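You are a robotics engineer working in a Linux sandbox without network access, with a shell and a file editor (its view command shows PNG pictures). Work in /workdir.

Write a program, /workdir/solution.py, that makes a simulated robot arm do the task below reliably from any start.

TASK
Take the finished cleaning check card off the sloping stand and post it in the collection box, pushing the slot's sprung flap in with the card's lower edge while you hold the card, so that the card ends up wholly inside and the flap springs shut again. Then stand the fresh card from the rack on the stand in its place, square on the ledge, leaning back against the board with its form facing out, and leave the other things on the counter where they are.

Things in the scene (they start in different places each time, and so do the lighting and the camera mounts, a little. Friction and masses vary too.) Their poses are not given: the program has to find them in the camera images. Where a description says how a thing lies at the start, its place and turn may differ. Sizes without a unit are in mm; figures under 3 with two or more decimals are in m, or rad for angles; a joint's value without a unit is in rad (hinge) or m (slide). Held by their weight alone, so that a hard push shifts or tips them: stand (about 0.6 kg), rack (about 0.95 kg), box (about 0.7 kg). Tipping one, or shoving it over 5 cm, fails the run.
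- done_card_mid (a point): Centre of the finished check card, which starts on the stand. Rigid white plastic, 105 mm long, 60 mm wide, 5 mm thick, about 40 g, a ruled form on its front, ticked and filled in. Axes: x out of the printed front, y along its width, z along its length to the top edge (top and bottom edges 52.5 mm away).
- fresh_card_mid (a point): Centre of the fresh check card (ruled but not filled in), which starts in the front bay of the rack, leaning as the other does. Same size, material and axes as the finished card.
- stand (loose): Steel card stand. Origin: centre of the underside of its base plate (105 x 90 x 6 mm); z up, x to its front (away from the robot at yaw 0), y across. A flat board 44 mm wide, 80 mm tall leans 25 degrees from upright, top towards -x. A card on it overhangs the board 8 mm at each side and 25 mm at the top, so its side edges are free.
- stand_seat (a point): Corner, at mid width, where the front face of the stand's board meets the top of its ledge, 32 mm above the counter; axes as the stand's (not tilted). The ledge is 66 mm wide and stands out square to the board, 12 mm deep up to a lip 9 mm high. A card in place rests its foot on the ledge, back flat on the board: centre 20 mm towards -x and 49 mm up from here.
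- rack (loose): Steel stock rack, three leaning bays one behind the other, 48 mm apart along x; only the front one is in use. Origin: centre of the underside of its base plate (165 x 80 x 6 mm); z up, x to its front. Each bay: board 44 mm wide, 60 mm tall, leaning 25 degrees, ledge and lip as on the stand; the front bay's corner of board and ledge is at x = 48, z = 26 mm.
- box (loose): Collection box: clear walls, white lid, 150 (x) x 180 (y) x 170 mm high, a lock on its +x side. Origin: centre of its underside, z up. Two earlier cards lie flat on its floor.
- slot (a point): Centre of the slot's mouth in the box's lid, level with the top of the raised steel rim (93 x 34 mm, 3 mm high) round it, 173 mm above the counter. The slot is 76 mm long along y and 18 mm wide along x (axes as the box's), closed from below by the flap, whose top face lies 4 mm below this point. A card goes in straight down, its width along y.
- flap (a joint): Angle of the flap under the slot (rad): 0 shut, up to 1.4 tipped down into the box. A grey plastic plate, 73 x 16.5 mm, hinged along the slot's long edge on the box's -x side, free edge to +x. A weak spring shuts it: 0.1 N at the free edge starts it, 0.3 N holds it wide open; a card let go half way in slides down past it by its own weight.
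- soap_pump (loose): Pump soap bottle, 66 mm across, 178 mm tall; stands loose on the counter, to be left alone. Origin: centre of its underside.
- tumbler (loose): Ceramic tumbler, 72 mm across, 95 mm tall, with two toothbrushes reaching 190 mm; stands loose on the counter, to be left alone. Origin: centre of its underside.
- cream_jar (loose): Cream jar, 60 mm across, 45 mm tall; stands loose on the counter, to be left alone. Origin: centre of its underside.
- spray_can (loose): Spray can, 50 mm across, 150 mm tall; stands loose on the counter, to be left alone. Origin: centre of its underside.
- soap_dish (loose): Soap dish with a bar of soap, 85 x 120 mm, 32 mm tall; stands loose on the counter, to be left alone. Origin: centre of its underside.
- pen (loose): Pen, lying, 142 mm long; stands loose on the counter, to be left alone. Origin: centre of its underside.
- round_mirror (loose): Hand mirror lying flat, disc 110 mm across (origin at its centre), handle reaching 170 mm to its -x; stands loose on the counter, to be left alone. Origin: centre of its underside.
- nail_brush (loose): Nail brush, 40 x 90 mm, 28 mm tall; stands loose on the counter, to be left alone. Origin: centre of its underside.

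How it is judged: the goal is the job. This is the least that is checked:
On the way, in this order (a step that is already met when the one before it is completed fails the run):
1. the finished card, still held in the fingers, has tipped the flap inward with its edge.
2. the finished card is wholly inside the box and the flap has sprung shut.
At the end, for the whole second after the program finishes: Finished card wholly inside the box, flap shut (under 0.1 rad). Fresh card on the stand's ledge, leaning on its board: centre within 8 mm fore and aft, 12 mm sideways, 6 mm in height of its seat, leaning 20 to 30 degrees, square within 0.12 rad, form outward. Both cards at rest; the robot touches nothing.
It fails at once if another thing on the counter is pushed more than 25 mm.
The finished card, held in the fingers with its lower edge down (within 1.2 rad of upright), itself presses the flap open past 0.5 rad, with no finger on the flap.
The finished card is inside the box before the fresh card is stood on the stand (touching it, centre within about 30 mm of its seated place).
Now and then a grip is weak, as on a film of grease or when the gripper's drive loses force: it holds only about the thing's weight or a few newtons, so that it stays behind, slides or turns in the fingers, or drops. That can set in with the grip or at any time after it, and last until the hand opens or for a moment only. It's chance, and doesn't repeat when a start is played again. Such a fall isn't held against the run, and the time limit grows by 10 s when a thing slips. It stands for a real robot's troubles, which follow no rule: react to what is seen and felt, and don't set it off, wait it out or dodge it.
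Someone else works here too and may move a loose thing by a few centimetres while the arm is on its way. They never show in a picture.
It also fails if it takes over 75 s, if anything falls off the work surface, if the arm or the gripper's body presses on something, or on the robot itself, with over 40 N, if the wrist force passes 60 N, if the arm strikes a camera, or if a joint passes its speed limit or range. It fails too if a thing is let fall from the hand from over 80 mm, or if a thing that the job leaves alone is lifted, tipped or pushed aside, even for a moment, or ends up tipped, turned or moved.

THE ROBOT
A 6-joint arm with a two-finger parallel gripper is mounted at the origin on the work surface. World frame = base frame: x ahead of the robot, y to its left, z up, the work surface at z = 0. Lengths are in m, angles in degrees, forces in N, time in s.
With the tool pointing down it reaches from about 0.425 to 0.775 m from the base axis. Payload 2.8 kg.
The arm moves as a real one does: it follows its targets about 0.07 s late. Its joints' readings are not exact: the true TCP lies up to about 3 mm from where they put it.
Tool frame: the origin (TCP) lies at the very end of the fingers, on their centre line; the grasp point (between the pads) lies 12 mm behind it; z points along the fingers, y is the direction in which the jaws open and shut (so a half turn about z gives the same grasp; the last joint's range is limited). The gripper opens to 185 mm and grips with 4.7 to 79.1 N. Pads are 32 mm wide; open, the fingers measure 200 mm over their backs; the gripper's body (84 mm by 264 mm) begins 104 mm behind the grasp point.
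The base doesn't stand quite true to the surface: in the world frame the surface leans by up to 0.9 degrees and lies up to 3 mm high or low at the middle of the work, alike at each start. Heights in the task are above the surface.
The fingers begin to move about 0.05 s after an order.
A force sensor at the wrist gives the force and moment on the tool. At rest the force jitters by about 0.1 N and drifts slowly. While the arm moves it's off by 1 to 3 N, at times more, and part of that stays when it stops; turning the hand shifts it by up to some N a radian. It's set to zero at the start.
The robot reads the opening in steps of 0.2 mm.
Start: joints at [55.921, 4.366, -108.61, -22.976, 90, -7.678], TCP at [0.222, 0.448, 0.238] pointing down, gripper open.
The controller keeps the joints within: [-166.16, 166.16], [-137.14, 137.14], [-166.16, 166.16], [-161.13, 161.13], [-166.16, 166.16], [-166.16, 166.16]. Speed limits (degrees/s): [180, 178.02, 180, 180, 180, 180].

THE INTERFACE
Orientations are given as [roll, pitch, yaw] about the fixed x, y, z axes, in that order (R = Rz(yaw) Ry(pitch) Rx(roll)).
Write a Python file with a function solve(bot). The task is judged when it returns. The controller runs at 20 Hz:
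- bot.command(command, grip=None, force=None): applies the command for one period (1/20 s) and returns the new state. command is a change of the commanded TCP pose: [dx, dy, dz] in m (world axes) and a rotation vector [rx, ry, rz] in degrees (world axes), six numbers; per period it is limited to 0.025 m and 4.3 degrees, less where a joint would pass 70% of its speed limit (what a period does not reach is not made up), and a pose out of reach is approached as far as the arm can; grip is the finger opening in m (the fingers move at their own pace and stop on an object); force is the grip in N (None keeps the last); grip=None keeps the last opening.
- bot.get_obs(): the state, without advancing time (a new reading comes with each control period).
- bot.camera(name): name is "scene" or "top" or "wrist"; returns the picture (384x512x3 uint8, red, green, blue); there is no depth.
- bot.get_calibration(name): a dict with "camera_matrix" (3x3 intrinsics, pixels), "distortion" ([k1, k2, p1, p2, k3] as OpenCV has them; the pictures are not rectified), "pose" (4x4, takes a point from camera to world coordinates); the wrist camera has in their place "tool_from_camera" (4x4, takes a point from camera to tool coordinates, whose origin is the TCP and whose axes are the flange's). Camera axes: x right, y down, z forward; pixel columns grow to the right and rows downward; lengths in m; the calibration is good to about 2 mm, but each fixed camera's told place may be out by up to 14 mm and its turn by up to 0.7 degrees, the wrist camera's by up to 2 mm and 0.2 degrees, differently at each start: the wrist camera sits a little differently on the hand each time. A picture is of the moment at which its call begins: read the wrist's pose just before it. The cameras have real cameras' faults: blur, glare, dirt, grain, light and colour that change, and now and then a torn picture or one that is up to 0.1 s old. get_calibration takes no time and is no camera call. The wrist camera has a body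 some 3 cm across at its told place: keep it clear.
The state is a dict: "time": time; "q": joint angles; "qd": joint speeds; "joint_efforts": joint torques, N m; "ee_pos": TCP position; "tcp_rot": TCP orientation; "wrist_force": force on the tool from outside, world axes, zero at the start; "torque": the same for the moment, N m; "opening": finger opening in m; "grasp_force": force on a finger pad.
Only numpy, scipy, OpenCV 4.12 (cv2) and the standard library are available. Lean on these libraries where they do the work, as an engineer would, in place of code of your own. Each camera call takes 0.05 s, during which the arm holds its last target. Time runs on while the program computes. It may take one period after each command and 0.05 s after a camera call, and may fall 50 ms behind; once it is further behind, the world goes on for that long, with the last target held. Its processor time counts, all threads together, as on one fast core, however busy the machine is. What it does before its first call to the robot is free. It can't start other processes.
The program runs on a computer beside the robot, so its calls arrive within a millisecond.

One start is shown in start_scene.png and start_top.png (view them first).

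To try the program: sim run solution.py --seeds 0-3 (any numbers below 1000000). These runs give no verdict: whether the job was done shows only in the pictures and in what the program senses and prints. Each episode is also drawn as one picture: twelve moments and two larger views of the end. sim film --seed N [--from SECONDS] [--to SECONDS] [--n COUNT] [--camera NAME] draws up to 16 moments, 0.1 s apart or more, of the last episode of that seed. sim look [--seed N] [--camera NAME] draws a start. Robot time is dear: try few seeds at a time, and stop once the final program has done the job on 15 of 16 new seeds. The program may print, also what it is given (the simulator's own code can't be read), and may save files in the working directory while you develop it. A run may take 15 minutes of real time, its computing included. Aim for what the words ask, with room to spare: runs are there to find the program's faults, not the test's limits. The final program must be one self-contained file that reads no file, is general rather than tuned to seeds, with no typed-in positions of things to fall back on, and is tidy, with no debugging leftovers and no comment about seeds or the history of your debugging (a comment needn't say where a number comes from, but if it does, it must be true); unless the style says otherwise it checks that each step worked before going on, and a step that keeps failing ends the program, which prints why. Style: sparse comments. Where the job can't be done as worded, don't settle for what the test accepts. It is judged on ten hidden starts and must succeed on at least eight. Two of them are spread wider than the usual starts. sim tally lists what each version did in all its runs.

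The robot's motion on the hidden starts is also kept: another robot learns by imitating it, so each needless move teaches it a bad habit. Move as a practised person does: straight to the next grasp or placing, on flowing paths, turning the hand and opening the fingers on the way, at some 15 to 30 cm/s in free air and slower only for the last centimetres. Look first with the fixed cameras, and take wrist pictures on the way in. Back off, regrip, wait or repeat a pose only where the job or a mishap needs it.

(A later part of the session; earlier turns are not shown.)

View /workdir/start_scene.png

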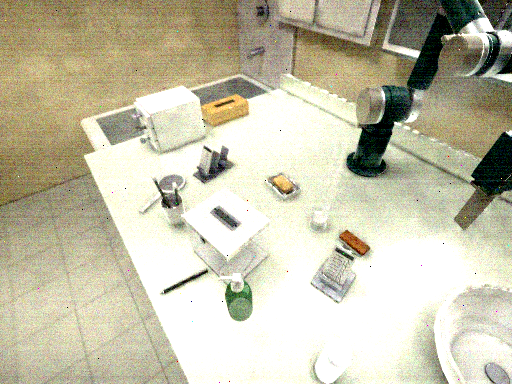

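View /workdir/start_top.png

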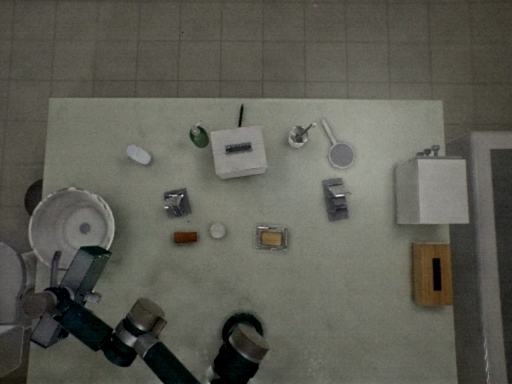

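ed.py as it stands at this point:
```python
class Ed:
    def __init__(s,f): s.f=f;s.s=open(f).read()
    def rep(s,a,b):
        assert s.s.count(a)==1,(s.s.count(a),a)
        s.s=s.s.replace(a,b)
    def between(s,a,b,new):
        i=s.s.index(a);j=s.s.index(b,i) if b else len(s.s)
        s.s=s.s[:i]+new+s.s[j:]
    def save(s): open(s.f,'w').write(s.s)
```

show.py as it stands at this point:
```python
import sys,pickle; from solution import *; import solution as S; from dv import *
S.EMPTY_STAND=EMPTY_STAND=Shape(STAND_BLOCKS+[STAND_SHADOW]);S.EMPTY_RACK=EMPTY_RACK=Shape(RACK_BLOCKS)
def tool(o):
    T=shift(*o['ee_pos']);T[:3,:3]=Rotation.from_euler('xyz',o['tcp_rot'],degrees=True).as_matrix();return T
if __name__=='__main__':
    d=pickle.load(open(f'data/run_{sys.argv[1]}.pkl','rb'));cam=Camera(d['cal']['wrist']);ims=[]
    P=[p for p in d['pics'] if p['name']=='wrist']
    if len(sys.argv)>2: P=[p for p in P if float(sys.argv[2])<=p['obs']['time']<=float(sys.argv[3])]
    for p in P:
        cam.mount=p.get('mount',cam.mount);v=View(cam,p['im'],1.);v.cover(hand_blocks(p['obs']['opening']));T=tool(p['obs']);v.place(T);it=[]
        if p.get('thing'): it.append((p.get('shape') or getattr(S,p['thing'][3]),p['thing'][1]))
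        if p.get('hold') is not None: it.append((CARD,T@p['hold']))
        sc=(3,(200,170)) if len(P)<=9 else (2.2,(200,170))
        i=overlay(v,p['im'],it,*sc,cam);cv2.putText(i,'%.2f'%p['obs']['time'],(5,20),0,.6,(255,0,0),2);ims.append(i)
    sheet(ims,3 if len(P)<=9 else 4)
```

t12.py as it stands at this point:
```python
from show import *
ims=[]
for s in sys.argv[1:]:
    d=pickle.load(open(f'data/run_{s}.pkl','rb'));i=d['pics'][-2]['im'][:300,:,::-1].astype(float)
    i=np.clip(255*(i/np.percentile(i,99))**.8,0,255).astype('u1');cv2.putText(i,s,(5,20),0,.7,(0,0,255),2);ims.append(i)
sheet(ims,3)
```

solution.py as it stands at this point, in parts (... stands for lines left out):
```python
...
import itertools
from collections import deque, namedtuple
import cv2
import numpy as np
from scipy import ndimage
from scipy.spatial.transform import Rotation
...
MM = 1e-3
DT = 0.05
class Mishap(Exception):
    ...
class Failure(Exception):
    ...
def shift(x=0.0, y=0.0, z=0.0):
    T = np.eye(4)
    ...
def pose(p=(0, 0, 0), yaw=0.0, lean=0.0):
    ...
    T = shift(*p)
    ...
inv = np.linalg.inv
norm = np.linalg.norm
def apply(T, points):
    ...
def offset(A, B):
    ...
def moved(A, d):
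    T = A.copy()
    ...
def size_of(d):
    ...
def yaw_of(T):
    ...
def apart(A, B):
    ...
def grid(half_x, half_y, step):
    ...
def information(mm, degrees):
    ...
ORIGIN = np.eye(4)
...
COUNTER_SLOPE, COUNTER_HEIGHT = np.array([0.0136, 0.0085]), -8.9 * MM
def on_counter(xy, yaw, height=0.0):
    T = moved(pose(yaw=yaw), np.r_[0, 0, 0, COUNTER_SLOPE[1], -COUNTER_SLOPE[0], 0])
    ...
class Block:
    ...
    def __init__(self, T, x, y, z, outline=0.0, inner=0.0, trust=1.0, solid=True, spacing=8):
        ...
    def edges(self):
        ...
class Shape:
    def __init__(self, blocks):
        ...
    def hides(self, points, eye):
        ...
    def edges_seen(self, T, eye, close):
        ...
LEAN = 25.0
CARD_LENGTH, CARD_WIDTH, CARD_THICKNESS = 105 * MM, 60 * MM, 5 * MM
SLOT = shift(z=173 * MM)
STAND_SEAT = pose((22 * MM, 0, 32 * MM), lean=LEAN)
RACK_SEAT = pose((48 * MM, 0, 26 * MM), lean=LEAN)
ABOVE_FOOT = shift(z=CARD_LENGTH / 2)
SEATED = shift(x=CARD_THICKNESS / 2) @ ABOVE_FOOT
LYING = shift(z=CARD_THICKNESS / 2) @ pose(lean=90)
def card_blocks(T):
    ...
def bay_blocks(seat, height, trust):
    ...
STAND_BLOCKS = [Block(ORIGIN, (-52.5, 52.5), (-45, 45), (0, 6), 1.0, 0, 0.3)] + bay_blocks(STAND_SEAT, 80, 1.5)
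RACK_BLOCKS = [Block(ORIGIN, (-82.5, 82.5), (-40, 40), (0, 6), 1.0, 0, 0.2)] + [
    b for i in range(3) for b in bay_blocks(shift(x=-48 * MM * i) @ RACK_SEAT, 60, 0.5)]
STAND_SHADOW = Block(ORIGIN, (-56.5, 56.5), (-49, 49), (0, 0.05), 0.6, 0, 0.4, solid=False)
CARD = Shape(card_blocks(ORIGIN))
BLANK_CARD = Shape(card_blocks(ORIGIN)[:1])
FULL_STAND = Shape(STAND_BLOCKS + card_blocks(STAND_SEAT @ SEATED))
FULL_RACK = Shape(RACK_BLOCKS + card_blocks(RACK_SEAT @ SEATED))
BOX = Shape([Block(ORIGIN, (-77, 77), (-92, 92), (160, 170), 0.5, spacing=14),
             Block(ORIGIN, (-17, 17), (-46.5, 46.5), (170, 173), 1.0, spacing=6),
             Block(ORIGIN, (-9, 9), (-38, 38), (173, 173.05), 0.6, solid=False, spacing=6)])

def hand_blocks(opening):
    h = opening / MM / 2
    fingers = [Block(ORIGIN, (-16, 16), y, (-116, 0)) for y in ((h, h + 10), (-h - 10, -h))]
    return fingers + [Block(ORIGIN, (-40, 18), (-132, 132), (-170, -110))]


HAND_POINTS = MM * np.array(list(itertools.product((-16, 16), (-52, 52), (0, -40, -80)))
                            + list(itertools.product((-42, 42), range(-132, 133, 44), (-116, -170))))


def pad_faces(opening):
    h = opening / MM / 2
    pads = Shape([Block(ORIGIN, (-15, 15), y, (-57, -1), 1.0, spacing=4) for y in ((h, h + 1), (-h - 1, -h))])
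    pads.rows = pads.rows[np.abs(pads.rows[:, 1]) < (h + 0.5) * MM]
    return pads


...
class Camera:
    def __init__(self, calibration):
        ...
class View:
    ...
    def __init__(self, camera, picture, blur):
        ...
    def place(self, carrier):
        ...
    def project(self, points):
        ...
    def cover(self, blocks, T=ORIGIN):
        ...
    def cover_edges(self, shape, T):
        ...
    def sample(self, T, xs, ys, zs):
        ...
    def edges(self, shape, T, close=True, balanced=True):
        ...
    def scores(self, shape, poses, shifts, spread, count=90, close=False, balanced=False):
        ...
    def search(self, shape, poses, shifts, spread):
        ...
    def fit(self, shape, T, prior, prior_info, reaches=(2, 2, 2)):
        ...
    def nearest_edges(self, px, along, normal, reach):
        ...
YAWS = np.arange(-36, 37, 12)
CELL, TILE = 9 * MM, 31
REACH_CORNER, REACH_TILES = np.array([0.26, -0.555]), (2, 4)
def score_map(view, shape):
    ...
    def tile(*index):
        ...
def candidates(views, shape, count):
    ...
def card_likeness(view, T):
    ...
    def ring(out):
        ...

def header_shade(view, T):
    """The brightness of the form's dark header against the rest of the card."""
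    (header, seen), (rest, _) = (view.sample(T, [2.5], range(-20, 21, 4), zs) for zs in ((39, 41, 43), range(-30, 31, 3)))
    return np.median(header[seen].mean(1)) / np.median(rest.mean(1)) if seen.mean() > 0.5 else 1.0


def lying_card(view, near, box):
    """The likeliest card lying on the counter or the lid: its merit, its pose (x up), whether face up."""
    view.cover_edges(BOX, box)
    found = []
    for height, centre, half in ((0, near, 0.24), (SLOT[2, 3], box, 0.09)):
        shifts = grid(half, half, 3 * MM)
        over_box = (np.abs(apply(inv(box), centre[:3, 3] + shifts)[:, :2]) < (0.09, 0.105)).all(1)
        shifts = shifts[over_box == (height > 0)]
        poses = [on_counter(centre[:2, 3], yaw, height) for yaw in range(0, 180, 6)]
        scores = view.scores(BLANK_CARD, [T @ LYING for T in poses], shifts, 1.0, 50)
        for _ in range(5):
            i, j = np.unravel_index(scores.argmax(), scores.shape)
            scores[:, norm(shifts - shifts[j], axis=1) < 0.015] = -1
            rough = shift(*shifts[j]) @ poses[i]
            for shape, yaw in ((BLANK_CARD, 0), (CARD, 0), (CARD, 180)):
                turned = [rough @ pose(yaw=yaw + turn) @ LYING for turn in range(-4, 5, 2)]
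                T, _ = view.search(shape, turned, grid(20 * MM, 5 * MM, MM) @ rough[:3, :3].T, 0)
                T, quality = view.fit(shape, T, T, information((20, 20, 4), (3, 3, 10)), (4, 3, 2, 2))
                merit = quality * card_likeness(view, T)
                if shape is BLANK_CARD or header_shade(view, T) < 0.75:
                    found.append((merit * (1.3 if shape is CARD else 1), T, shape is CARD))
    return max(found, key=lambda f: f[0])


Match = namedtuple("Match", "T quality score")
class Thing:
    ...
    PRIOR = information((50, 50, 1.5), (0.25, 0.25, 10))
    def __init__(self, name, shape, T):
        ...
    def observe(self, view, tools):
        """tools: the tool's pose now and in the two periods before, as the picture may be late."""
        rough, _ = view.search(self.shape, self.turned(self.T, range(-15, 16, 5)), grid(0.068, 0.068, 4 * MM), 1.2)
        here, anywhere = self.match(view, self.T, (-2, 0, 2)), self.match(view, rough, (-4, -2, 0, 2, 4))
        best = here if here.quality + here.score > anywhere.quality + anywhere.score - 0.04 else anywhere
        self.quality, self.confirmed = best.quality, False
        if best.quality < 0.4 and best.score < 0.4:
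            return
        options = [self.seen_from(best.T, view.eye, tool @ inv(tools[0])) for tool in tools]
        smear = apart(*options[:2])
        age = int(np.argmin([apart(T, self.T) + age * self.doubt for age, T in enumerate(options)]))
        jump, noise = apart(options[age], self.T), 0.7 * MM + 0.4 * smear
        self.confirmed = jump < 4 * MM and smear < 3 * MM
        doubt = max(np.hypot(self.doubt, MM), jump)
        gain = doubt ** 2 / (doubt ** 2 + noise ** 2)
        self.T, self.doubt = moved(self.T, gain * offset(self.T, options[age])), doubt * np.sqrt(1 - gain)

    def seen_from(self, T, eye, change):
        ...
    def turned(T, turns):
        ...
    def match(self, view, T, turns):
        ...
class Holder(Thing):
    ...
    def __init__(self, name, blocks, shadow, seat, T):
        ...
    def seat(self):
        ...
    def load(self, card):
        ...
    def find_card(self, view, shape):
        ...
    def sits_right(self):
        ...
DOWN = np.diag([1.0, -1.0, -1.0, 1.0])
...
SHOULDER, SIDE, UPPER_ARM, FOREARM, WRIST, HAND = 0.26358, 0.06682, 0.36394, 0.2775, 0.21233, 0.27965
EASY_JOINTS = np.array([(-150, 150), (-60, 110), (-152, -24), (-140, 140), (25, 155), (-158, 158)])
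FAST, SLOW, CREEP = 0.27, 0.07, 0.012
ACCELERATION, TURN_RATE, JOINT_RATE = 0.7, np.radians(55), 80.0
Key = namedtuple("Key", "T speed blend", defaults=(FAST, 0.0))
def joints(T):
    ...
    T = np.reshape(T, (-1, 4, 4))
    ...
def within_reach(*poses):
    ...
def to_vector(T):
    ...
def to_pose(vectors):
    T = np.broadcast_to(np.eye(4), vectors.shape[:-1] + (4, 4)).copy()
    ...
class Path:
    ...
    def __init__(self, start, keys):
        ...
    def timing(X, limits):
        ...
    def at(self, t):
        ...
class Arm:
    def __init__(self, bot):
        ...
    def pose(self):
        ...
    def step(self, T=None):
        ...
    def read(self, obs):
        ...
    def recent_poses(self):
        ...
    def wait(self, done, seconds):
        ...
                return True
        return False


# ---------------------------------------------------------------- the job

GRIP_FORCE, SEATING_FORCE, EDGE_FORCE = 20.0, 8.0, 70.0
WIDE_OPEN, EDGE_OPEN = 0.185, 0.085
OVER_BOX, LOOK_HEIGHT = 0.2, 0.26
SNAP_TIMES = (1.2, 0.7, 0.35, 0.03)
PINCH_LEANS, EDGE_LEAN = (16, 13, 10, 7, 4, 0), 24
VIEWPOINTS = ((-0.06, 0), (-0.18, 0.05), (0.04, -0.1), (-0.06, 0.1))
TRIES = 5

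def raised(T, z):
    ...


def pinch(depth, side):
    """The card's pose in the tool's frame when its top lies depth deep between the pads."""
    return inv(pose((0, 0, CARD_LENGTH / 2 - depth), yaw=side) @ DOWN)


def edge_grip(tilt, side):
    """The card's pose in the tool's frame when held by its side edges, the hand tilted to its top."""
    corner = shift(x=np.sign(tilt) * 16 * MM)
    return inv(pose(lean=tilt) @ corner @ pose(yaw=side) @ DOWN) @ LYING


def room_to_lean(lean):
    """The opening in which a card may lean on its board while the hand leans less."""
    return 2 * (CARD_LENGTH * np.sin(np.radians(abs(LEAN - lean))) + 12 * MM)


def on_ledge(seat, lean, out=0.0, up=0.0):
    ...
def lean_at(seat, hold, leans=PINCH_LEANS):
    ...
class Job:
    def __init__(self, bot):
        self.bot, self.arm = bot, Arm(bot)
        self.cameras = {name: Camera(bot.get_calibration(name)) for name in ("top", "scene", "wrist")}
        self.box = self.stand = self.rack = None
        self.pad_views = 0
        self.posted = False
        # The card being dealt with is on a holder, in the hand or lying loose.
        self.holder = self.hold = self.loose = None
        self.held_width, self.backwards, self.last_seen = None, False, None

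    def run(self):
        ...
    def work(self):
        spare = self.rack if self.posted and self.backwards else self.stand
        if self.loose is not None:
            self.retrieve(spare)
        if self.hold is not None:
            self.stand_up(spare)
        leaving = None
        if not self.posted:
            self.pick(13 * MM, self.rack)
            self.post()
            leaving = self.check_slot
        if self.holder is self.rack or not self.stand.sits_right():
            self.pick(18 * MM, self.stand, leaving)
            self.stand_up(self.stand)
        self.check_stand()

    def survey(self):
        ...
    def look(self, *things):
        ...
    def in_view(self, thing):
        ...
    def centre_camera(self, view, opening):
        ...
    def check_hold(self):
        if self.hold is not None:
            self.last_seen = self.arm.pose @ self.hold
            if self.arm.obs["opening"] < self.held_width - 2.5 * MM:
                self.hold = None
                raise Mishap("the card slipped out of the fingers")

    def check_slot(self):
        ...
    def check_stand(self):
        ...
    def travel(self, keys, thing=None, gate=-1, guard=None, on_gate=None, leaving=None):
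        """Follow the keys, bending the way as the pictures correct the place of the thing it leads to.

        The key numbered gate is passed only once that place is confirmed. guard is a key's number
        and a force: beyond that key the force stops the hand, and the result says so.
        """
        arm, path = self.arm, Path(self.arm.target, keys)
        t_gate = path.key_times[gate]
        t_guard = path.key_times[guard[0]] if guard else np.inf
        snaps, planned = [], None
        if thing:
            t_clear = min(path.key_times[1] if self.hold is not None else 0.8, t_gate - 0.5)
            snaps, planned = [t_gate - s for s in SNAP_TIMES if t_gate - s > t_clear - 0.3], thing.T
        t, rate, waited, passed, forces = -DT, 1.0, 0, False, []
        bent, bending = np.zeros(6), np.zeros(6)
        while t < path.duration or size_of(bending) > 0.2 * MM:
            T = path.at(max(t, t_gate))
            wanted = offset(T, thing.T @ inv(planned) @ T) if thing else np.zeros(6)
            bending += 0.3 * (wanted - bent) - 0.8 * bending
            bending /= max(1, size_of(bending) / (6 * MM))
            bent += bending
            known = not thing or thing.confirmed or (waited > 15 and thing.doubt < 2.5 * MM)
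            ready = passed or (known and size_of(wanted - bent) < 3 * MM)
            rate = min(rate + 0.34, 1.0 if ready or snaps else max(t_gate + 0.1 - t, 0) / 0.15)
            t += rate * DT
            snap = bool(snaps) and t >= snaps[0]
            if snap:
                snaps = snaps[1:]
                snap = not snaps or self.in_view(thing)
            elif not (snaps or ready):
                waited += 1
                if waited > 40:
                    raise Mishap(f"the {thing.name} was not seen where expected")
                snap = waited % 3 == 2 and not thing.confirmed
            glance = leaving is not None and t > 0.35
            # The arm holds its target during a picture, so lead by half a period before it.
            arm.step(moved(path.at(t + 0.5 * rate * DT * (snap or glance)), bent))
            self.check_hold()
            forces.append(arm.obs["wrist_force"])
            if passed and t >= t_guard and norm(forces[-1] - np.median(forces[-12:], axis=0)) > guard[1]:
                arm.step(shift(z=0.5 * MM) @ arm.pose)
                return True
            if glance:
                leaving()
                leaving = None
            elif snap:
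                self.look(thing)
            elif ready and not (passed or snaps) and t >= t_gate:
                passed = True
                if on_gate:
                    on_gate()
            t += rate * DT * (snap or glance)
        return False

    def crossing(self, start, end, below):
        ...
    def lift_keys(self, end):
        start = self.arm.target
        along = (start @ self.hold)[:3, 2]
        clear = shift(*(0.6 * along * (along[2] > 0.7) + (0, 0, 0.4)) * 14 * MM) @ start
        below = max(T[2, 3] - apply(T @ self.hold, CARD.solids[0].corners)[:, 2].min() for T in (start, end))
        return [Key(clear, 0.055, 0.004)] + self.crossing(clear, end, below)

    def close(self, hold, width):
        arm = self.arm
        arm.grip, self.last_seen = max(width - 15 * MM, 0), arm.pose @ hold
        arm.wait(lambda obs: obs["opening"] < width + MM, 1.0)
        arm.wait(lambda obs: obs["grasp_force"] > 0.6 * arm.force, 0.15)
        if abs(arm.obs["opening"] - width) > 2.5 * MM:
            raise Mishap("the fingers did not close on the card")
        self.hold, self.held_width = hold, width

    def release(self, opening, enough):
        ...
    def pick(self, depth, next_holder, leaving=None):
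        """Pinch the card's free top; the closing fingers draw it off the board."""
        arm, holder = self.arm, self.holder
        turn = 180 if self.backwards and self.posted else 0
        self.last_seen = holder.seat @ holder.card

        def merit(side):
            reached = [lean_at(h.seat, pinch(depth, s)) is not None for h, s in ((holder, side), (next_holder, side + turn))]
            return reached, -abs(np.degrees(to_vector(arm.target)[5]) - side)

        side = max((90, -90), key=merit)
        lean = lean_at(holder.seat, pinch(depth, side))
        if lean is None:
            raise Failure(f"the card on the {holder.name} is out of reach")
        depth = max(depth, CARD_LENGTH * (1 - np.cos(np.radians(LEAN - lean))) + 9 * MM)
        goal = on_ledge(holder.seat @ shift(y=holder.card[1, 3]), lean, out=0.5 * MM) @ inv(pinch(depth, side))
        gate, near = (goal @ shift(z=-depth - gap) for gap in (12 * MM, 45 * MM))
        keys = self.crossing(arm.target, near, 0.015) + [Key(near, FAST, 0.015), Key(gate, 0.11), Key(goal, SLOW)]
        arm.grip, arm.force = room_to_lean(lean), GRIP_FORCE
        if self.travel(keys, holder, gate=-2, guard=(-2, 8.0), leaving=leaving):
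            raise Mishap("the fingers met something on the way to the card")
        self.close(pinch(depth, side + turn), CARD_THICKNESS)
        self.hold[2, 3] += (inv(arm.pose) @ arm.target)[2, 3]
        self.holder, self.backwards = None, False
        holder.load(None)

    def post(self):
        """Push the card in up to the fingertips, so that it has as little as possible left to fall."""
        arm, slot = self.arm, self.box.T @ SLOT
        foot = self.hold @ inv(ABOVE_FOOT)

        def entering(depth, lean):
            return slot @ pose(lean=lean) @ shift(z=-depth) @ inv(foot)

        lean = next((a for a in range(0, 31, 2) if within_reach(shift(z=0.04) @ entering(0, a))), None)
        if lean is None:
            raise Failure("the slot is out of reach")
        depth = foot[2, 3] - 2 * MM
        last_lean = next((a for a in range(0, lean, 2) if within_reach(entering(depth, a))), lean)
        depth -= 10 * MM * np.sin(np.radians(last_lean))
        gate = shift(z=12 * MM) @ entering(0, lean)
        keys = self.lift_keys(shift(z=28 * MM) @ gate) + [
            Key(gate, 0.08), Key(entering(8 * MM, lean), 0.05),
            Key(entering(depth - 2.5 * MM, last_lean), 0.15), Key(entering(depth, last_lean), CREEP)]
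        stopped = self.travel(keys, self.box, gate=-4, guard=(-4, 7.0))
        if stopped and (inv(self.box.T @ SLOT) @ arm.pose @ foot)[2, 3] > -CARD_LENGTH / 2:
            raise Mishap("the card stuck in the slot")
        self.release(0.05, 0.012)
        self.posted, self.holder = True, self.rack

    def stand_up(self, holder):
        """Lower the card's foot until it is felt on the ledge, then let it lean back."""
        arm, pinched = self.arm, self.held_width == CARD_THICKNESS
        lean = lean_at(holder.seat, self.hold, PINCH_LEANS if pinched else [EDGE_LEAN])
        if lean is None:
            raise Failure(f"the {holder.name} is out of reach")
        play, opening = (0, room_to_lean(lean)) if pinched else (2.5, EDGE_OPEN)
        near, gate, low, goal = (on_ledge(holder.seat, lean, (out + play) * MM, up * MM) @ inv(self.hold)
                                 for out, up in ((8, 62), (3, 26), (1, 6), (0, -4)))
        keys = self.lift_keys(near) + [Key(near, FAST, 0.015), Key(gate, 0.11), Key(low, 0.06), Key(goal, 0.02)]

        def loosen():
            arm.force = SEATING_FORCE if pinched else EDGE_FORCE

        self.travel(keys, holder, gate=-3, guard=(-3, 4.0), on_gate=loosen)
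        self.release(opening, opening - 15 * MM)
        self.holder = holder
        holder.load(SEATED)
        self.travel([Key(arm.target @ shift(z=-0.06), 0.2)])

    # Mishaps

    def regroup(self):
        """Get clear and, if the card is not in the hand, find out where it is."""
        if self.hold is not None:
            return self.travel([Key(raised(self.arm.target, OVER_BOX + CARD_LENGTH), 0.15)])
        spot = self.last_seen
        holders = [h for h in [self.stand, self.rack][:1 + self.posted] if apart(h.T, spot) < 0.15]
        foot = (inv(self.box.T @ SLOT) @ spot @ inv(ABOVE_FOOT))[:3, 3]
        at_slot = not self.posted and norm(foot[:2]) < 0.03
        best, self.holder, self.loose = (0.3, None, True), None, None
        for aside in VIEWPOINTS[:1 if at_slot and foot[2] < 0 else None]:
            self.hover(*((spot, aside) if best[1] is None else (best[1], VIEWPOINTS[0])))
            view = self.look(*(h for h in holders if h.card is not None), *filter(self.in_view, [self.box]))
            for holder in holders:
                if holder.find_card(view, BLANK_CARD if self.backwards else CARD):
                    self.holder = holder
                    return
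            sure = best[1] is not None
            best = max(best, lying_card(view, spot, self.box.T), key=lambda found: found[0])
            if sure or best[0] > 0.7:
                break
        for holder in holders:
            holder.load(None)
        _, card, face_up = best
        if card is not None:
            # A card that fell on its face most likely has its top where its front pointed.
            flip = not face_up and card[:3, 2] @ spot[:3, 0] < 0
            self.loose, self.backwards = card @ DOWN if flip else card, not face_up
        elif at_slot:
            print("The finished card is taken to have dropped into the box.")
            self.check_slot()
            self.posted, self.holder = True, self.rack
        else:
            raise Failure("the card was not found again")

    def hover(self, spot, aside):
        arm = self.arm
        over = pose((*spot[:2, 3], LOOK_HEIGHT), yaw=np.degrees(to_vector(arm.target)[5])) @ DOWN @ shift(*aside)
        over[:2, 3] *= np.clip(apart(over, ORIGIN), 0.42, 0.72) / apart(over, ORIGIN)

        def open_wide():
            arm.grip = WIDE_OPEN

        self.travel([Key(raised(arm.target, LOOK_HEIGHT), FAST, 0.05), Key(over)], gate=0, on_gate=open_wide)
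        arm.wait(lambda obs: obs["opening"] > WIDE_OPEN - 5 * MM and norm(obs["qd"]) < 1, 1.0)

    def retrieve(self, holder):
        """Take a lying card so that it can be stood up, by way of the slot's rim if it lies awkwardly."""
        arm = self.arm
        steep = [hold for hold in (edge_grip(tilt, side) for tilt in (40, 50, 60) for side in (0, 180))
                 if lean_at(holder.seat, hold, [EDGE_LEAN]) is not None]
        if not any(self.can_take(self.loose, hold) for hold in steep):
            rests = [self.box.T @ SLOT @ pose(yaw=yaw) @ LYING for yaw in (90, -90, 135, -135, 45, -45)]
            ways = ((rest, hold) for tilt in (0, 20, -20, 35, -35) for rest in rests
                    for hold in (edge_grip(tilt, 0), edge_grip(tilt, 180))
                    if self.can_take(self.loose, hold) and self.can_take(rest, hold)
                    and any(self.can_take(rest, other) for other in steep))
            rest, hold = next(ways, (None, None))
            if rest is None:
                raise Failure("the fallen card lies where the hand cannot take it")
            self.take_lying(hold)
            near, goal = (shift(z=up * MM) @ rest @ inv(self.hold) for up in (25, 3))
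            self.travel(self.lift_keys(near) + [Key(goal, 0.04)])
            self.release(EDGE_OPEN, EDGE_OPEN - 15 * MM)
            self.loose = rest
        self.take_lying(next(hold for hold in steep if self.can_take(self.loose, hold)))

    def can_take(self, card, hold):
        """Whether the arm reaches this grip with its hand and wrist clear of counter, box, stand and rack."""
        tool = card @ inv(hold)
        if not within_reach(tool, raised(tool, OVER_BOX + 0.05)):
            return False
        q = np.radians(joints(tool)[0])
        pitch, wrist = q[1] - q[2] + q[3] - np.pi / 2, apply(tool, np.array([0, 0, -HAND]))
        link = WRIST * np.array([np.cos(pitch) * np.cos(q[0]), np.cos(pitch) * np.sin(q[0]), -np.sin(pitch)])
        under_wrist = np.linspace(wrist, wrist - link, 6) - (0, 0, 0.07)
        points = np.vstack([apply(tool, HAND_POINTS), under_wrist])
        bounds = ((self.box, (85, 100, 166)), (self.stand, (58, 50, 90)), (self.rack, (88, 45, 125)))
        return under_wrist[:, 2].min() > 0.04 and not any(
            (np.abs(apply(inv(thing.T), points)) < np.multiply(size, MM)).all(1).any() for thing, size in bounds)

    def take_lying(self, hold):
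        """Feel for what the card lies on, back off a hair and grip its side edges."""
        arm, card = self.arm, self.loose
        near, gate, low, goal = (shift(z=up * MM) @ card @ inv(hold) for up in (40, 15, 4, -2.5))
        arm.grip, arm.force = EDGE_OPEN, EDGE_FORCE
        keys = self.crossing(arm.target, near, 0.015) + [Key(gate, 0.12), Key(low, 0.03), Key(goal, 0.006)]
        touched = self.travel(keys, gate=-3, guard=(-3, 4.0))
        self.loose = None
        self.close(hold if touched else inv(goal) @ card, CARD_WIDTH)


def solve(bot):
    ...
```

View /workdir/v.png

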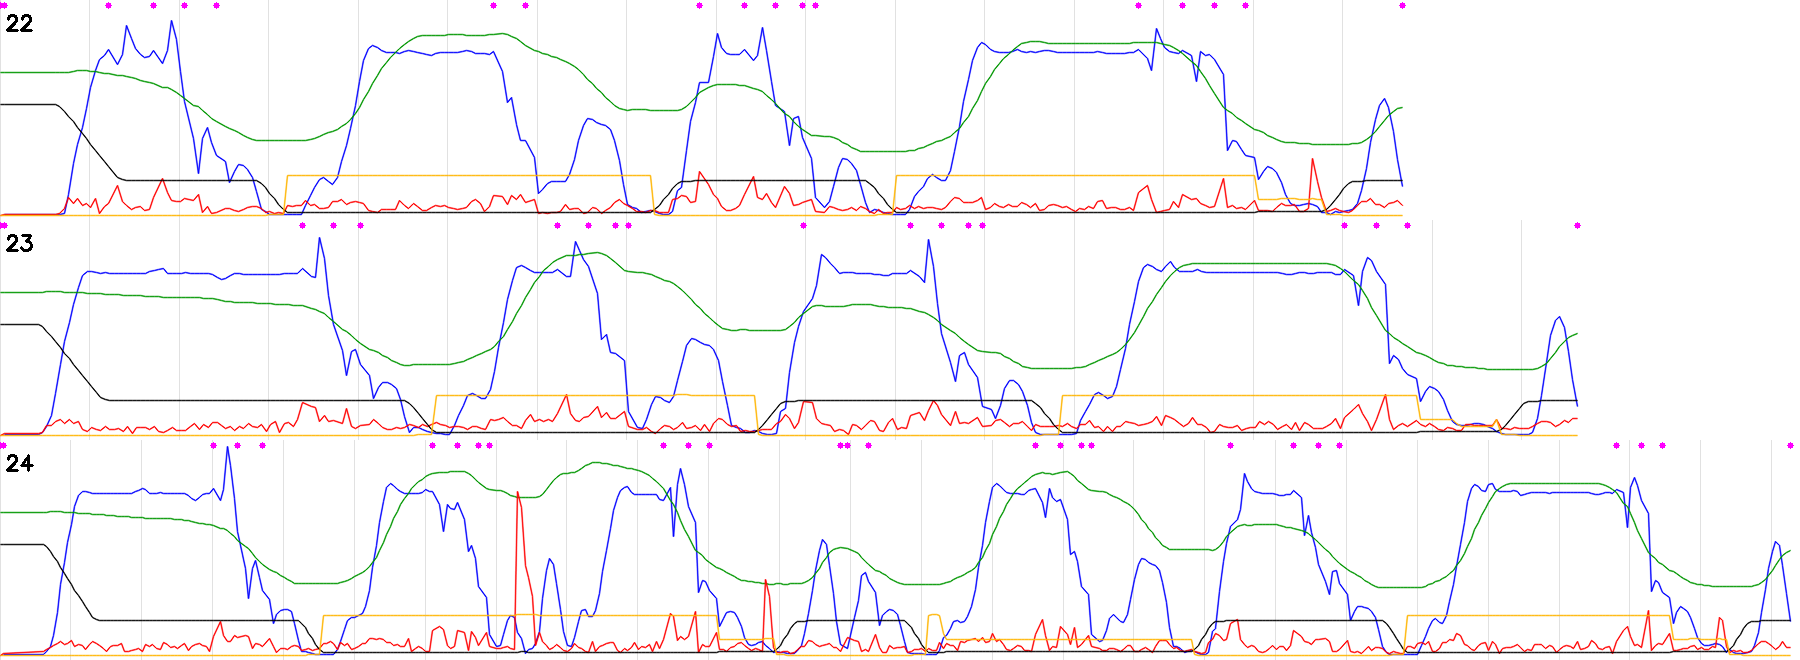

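```bash
cd /workdir && cat > e5.py <<'E'
from ed import Ed
e=Ed('solution.py')
e.rep("jump < 4 * MM and smear < 3 * MM","jump < 6 * MM and smear < 3 * MM")
e.rep('''self.lift_keys(shift(z=28 * MM) @ gate) + [
            Key(gate, 0.08), Key(entering(8 * MM, lean), 0.05),''','''self.lift_keys(shift(z=36 * MM) @ gate) + [
            Key(shift(z=10 * MM) @ gate), Key(gate, 0.06), Key(entering(8 * MM, lean), 0.05),''')
e.rep('''        # The card being dealt with is on a holder, in the hand or lying loose.
        self.holder = self.hold = self.loose = None
''','''        # The card being dealt with leans on holder, or is in the hand at hold (tool frame).
        self.holder = self.hold = None
''')
e.between("        spare = self.rack if self.posted","            self.post()",'''        leaving = None
        if not self.posted:
            if self.hold is None:
                self.pick(13 * MM, self.rack)
''')
e.between("    def regroup(self):","    def hover(self",'''    def regroup(self):
        """Bring the card back to a holder, unless the only trouble was that the box had moved."""
        if self.hold is not None:
            box = self.box.T
            self.travel([Key(raised(self.arm.target, OVER_BOX + CARD_LENGTH), 0.15)])
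            if not self.posted and self.held_width == CARD_THICKNESS and self.in_view(self.box):
                self.look(self.box)
                if apart(box, self.box.T) > 6 * MM:
                    return
        else:
            lying = self.search(self.last_seen)
            if lying is None:
                return
            self.retrieve(lying)
        self.stand_up(self.spare_holder())

    def spare_holder(self):
        return self.rack if self.posted and self.backwards else self.stand

    def search(self, spot):
        """Find the card that was last seen at spot; gives its pose if it lies flat."""
        holders = [h for h in [self.stand, self.rack][:1 + self.posted] if apart(h.T, spot) < 0.15]
        foot = (inv(self.box.T @ SLOT) @ spot @ inv(ABOVE_FOOT))[:3, 3]
        at_slot = not self.posted and norm(foot[:2]) < 0.03
        best, self.holder = Lying(0.3, None, True), None
        for aside in VIEWPOINTS[:1 if at_slot and foot[2] < -5 * MM else None]:
            second_look = best.T is not None
            self.hover(*((best.T, VIEWPOINTS[0]) if second_look else (spot, aside)))
            view = self.look(*(h for h in holders if h.card is not None), *filter(self.in_view, [self.box]))
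            for holder in holders:
                if holder.find_card(view, BLANK_CARD if self.backwards else CARD):
                    self.holder = holder
                    return None
            best = max(best, lying_card(view, spot, self.box.T), key=lambda found: found.merit)
            if second_look or best.merit > 0.7:
                break
        for holder in holders:
            holder.load(None)
        if best.T is not None:
            # A card that fell on its face most likely has its top where its front pointed.
            self.backwards = not best.face_up
            flip = self.backwards and best.T[:3, 2] @ (spot[:3, 0] + spot[:3, 2]) < 0
            return best.T @ DOWN if flip else best.T
        if not at_slot:
            raise Failure("the card was not found again")
        self.check_slot()
        print("The finished card is nowhere in sight and is taken to have dropped into the box.")
        self.posted, self.holder = True, self.rack
        return None

''')
e.rep('''    def retrieve(self, holder):''','''    def retrieve(self, card):''')
e.rep('''        arm = self.arm
        steep = [''','''        steep = [''')
e.rep("lean_at(holder.seat, hold, [EDGE_LEAN])","lean_at(self.spare_holder().seat, hold, [EDGE_LEAN])")
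e.s=e.s.replace("self.can_take(self.loose,","self.can_take(card,").replace("self.loose = rest","card = rest").replace("self.take_lying(hold)","self.take_lying(card, hold)").replace("self.take_lying(next(","self.take_lying(card, next(")
e.rep("def take_lying(self, hold):","def take_lying(self, card, hold):")
e.rep("        arm, card = self.arm, self.loose\n","        arm = self.arm\n")
e.rep("        self.loose = None\n","")
e.rep('''def lying_card(view, near, box):
    """The likeliest card lying on the counter or the lid: its merit, its pose (x up), whether face up."""''','''Lying = namedtuple("Lying", "merit T face_up")


def lying_card(view, near, box):
    """The likeliest card lying on the counter or on the lid; its x is taken to point up."""''')
e.rep("found.append((merit * (1.3 if shape is CARD else 1), T, shape is CARD))\n    return max(found, key=lambda f: f[0])","found.append(Lying(merit * (1.3 if shape is CARD else 1), T, shape is CARD))\n    return max(found, key=lambda f: f.merit)")
e.save()
E
python3 e5.py; grep -n loose solution.py; cat > fake.py <<'E'
# kinematic check of retrieve() for random lying cards
from show import *
import collections
np.set_printoptions(precision=0,suppress=True,linewidth=200)
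class Bot:
    def __init__(s,cal,T): s.cal=cal;s.T=T;s.t=0;s.op=.185;s.Q=[];s.Ts=[]
    def get_calibration(s,n): return s.cal[n]
    def get_obs(s): return dict(time=s.t,ee_pos=s.T[:3,3].copy(),tcp_rot=Rotation.from_matrix(s.T[:3,:3]).as_euler('xyz',degrees=True),opening=s.op,grasp_force=70,wrist_force=np.zeros(3),qd=np.zeros(6))
    def command(s,c,grip=None,force=None):
        s.T=moved(s.T,np.r_[c[:3],np.radians(c[3:])]);s.t+=.05;s.op=max(grip or 0,.06);s.Q.append(joints(s.T)[0]);s.Ts.append(s.T);return s.get_obs()
rng=np.random.default_rng(0);C=collections.Counter();lo=np.full(6,999.);hi=-lo;ts=[]
for s in (1,2,3,4,5,6,7,8,9,10,22,23,24):
    d=pickle.load(open(f'data/run_{s}.pkl','rb'));g=lambda n:[p['thing'][1] for p in d['pics'] if p.get('thing') and p['thing'][0]==n][-1]
    for k in range(10):
        while 1:
            u=rng.random();xy=(u*g('stand')+(1-u)*g('rack'))[:2,3]+rng.normal(0,.07,2);h=0
            l=np.abs(apply(inv(g('box')),np.r_[xy,0]))[:2]
            if (l<(.07,.085)).all(): h=.17;break
            if not (l<(.12,.135)).all() and min(norm(xy-g(n)[:2,3]) for n in('stand','rack'))>.11: break
        card=on_counter(xy,rng.choice([0,180])+rng.normal(0,30),h)@LYING
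        b=Bot(d['cal'],pose((*xy*np.clip(norm(xy),.42,.72)/norm(xy),.26),90)@DOWN);j=Job(b)
        j.box=Thing('box',BOX,g('box'));j.stand=Holder('stand',STAND_BLOCKS,[],STAND_SEAT,g('stand'));j.stand.confirmed=True;j.rack=Holder('rack',RACK_BLOCKS,[],RACK_SEAT,g('rack'));j.look=lambda *a:None
        n=[0];tl=j.take_lying
        def t2(*a): n[0]+=1;tl(*a)
        j.take_lying=t2
        try:
            j.retrieve(card);j.stand_up(j.stand);C[n[0],h]+=1;Q=np.array(b.Q);lo=np.minimum(lo,Q.min(0));hi=np.maximum(hi,Q.max(0));ts.append(b.t)
            if np.abs(np.diff(Q,axis=0)).max()>7 or Q[:,2].max()>-10 or Q[:,2].min()<-160: print('odd',s,Q.min(0),Q.max(0))
        except Failure as e: C[str(e)[:20],h]+=1;print(s,xy*1e3,yaw_of(card),l*1e3,e)
print(C,lo,hi,np.mean(ts),max(ts))
E
python3 fake.py
```

```text
920:        def loosen():
923:        self.travel(keys, holder, gate=-3, guard=(-3, 4.0), on_gate=loosen)
1 [352. 186.] 31.275494950462626 [242. 258.] the fallen card lies where the hand cannot take it
1 [481. 254.] 10.547810995707849 [101. 296.] the fallen card lies where the hand cannot take it
1 [ 515. -354.] 45.416050700153384 [199. 305.] the fallen card lies where the hand cannot take it
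2 [507. 318.] -178.43591187242225 [ 97. 330.] the fallen card lies where the hand cannot take it
2 [422.  52.] -32.731539586439986 [124.  52.] the fallen card lies where the hand cannot take it
2 [347. -61.] -158.21589940312455 [173.  74.] the fallen card lies where the hand cannot take it
3 [447. 245.] -35.56899576328453 [  8. 169.] the fallen card lies where the hand cannot take it
4 [697.  36.] 141.22290653681105 [135.  26.] the fallen card lies where the hand cannot take it
4 [ 457. -104.] -5.861603978660702 [ 70. 214.] the fallen card lies where the hand cannot take it
4 [441. 200.] 36.1313599009659 [150.  79.] the fallen card lies where the hand cannot take it
4 [413.  -7.] -28.912496879048806 [133. 128.] the fallen card lies where the hand cannot take it
5 [373. -55.] 148.0277643598943 [243. 144.] the fallen card lies where the hand cannot take it
5 [466. 216.] -163.12621273050635 [182. 136.] the fallen card lies where the hand cannot take it
6 [ 605. -120.] -143.90275587866674 [ 45. 184.] the fallen card lies where the hand cannot take it
6 [ 576. -163.] 161.08626630810429 [ 20. 230.] the fallen card lies where the hand cannot take it
6 [ 593. -150.] -27.596592097828836 [ 36. 216.] the fallen card lies where the hand cannot take it
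6 [ 597. -125.] 176.58838978915352 [ 38. 190.] the fallen card lies where the hand cannot take it
6 [ 449. -427.] -136.11621582005557 [ 88. 502.] the fallen card lies where the hand cannot take it
6 [ 577. -125.] -173.4335618321068 [ 18. 191.] the fallen card lies where the hand cannot take it
7 [381. 125.] 13.321978235371319 [322. 112.] the fallen card lies where the hand cannot take it
8 [ 321. -147.] -13.210361832571152 [202. 112.] the fallen card lies where the hand cannot take it
8 [ 474. -200.] 31.796997210094602 [ 58. 186.] the fallen card lies where the hand cannot take it
8 [ 559. -178.] -170.94829667830615 [ 29. 176.] the fallen card lies where the hand cannot take it
9 [ 607. -134.] 176.07942196040338 [ 35. 169.] the fallen card lies where the hand cannot take it
9 [539. 192.] -175.17471380010412 [ 12. 164.] the fallen card lies where the hand cannot take it
9 [ 551. -160.] -56.65029390979038 [ 24. 187.] the fallen card lies where the hand cannot take it
9 [616. 195.] 10.840093691941554 [ 88. 157.] the fallen card lies where the hand cannot take it
9 [603. 234.] -169.7167192088935 [ 81. 196.] the fallen card lies where the hand cannot take it
9 [ 481. -169.] 22.176582121686465 [ 95. 187.] the fallen card lies where the hand cannot take it
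10 [ 745. -140.] 43.476354288755196 [202.  79.] the fallen card lies where the hand cannot take it
10 [671. 127.] -167.5516834667164 [ 85. 173.] the fallen card lies where the hand cannot take it
10 [691. -92.] 178.2641236114371 [141.  40.] the fallen card lies where the hand cannot take it
10 [545. 142.] -141.93882591843624 [ 43. 166.] the fallen card lies where the hand cannot take it
10 [709. -97.] 10.411105311702231 [159.  42.] the fallen card lies where the hand cannot take it
22 [ 642. -137.] 36.88440133944624 [134. 117.] the fallen card lies where the hand cannot take it
23 [616. 135.] 157.437349471856 [ 20. 225.] the fallen card lies where the hand cannot take it
23 [473. 158.] 8.799080177866857 [125. 217.] the fallen card lies where the hand cannot take it
23 [652.  71.] 161.83370429646706 [ 69. 169.] the fallen card lies where the hand cannot take it
23 [586.  50.] -163.5362175631822 [  8. 135.] the fallen card lies where the hand cannot take it
23 [ 655. -228.] 170.60795218921115 [132. 123.] the fallen card lies where the hand cannot take it
23 [594.  98.] 160.93134794863042 [  6. 184.] the fallen card lies where the hand cannot take it
23 [420.  12.] 16.45650808443802 [147.  64.] the fallen card lies where the hand cannot take it
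23 [533. 177.] 142.74818697618133 [ 70. 249.] the fallen card lies where the hand cannot take it
24 [405. -26.] -11.872231963530847 [131.  95.] the fallen card lies where the hand cannot take it
24 [493. 219.] -164.05986832056286 [ 44. 150.] the fallen card lies where the hand cannot take it
24 [ 418. -103.] 157.91952945355234 [118. 172.] the fallen card lies where the hand cannot take it
Counter({(2, 0): 52, ('the fallen card lies', 0): 46, (2, 0.17): 19, (1, 0.17): 7, (1, 0): 6}) [ -48.  -13. -152. -136.   51. -156.] [ 47.  67. -41.  39. 139. 157.] 14.753571428571506 21.45000000000017
```

```bash
cd /workdir && cat > e6.py <<'E'
from ed import Ed
e=Ed('solution.py')
e.between("HAND_POINTS =","def pad_faces(",'''def hand_points(opening):
    h = opening / MM / 2 + 10
    return MM * np.array([*itertools.product((-16, 16), (-h, h), (0, -40, -80)),
                          *itertools.product((-42, 42), range(-132, 133, 44), (-116, -170))])


''')
e.rep("apply(tool, HAND_POINTS)","apply(tool, hand_points(span(hold) + EDGE_ROOM))")
e.between("def edge_grip(","def room_to_lean(",'''def edge_grips(tilts, turns):
    """Card poses in the tool's frame for grips on two edges; at turn 0 the hand tilts to the card's top."""
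    return [inv(pose(yaw=turn, lean=tilt) @ pose((np.sign(tilt) * 16 * MM, 0, 0), yaw=side) @ DOWN) @ LYING
            for tilt, turn, side in itertools.product(tilts, turns, (0, 180))]


def span(hold):
    """The card's size between the jaws."""
    return np.abs(hold[1, :3]) @ (CARD_THICKNESS, CARD_WIDTH, CARD_LENGTH)


def is_pinch(hold):
    return span(hold) < 2 * CARD_THICKNESS


''')
e.rep("WIDE_OPEN, EDGE_OPEN = 0.185, 0.085","WIDE_OPEN, EDGE_ROOM = 0.185, 0.025")
e.rep("self.held_width, self.backwards, self.last_seen = None, False, None","self.backwards, self.last_seen = False, None")
e.rep('''< self.held_width - 2.5 * MM''','''< span(self.hold) - 2.5 * MM''')
e.rep('''    def close(self, hold, width):
        arm = self.arm
''','''    def close(self, hold):
        arm, width = self.arm, span(hold)
''')
e.rep("self.hold, self.held_width = hold, width","self.hold = hold")
e.rep("side + turn), CARD_THICKNESS)","side + turn))")
e.rep("self.arm, self.held_width == CARD_THICKNESS","self.arm, is_pinch(self.hold)")
e.rep("self.held_width == CARD_THICKNESS and","is_pinch(self.hold) and")
e.rep("else (2.5, EDGE_OPEN)","else (2.5, CARD_WIDTH + EDGE_ROOM)")
e.between("        steep = [","        if not any(self.can_take",'''        seat = self.spare_holder().seat
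        steep = [hold for hold in edge_grips((40, 50, 60), [0]) if lean_at(seat, hold, [EDGE_LEAN]) is not None]
''')
e.between("            ways = (","            rest, hold = next",'''            rests = [rest for rest in rests if any(self.can_take(rest, hold) for hold in steep)]
            ways = ((rest, hold) for hold in edge_grips((0, 20, -20, 35, -35), (0, 90)) if self.can_take(card, hold)
                    for rest in rests if self.can_take(rest, hold))
''')
e.rep("self.release(EDGE_OPEN, EDGE_OPEN - 15 * MM)","self.release(span(hold) + EDGE_ROOM, span(hold) + 10 * MM)")
e.rep("arm.grip, arm.force = EDGE_OPEN, EDGE_FORCE","arm.grip, arm.force = span(hold) + EDGE_ROOM, EDGE_FORCE")
e.rep("self.close(hold if touched else inv(goal) @ card, CARD_WIDTH)","self.close(hold if touched else inv(goal) @ card)")
e.rep("grip its side edges","grip its edges")
e.save()
E
python3 e6.py; sed -i 's/s.op=max(grip or 0,.06)/s.op=(grip or 0)+(.015 if grip and min(abs(grip-.045),abs(grip-.09))<.001 else 0)/' fake.py; python3 fake.py
```

```text
2 [422.  52.] -32.731539586439986 [124.  52.] the fallen card lies where the hand cannot take it
2 [347. -61.] -158.21589940312455 [173.  74.] the fallen card lies where the hand cannot take it
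3 [447. 245.] -35.56899576328453 [  8. 169.] the fallen card lies where the hand cannot take it
4 [697.  36.] 141.22290653681105 [135.  26.] the fallen card lies where the hand cannot take it
4 [441. 200.] 36.1313599009659 [150.  79.] the fallen card lies where the hand cannot take it
6 [ 449. -427.] -136.11621582005557 [ 88. 502.] the fallen card lies where the hand cannot take it
9 [ 551. -160.] -56.65029390979038 [ 24. 187.] the fallen card lies where the hand cannot take it
9 [ 481. -169.] 22.176582121686465 [ 95. 187.] the fallen card lies where the hand cannot take it
10 [671. 127.] -167.5516834667164 [ 85. 173.] the fallen card lies where the hand cannot take it
10 [691. -92.] 178.2641236114371 [141.  40.] the fallen card lies where the hand cannot take it
10 [545. 142.] -141.93882591843624 [ 43. 166.] the fallen card lies where the hand cannot take it
10 [709. -97.] 10.411105311702231 [159.  42.] the fallen card lies where the hand cannot take it
22 [ 642. -137.] 36.88440133944624 [134. 117.] the fallen card lies where the hand cannot take it
23 [586.  50.] -163.5362175631822 [  8. 135.] the fallen card lies where the hand cannot take it
23 [ 655. -228.] 170.60795218921115 [132. 123.] the fallen card lies where the hand cannot take it
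23 [420.  12.] 16.45650808443802 [147.  64.] the fallen card lies where the hand cannot take it
24 [405. -26.] -11.872231963530847 [131.  95.] the fallen card lies where the hand cannot take it
24 [ 418. -103.] 157.91952945355234 [118. 172.] the fallen card lies where the hand cannot take it
Counter({(2, 0): 80, (2, 0.17): 19, ('the fallen card lies', 0): 18, (1, 0.17): 7, (1, 0): 6}) [ -55.  -14. -152. -136.   39. -158.] [ 47.  62. -41.  39. 139. 157.] 15.297321428571511 21.45000000000017
```

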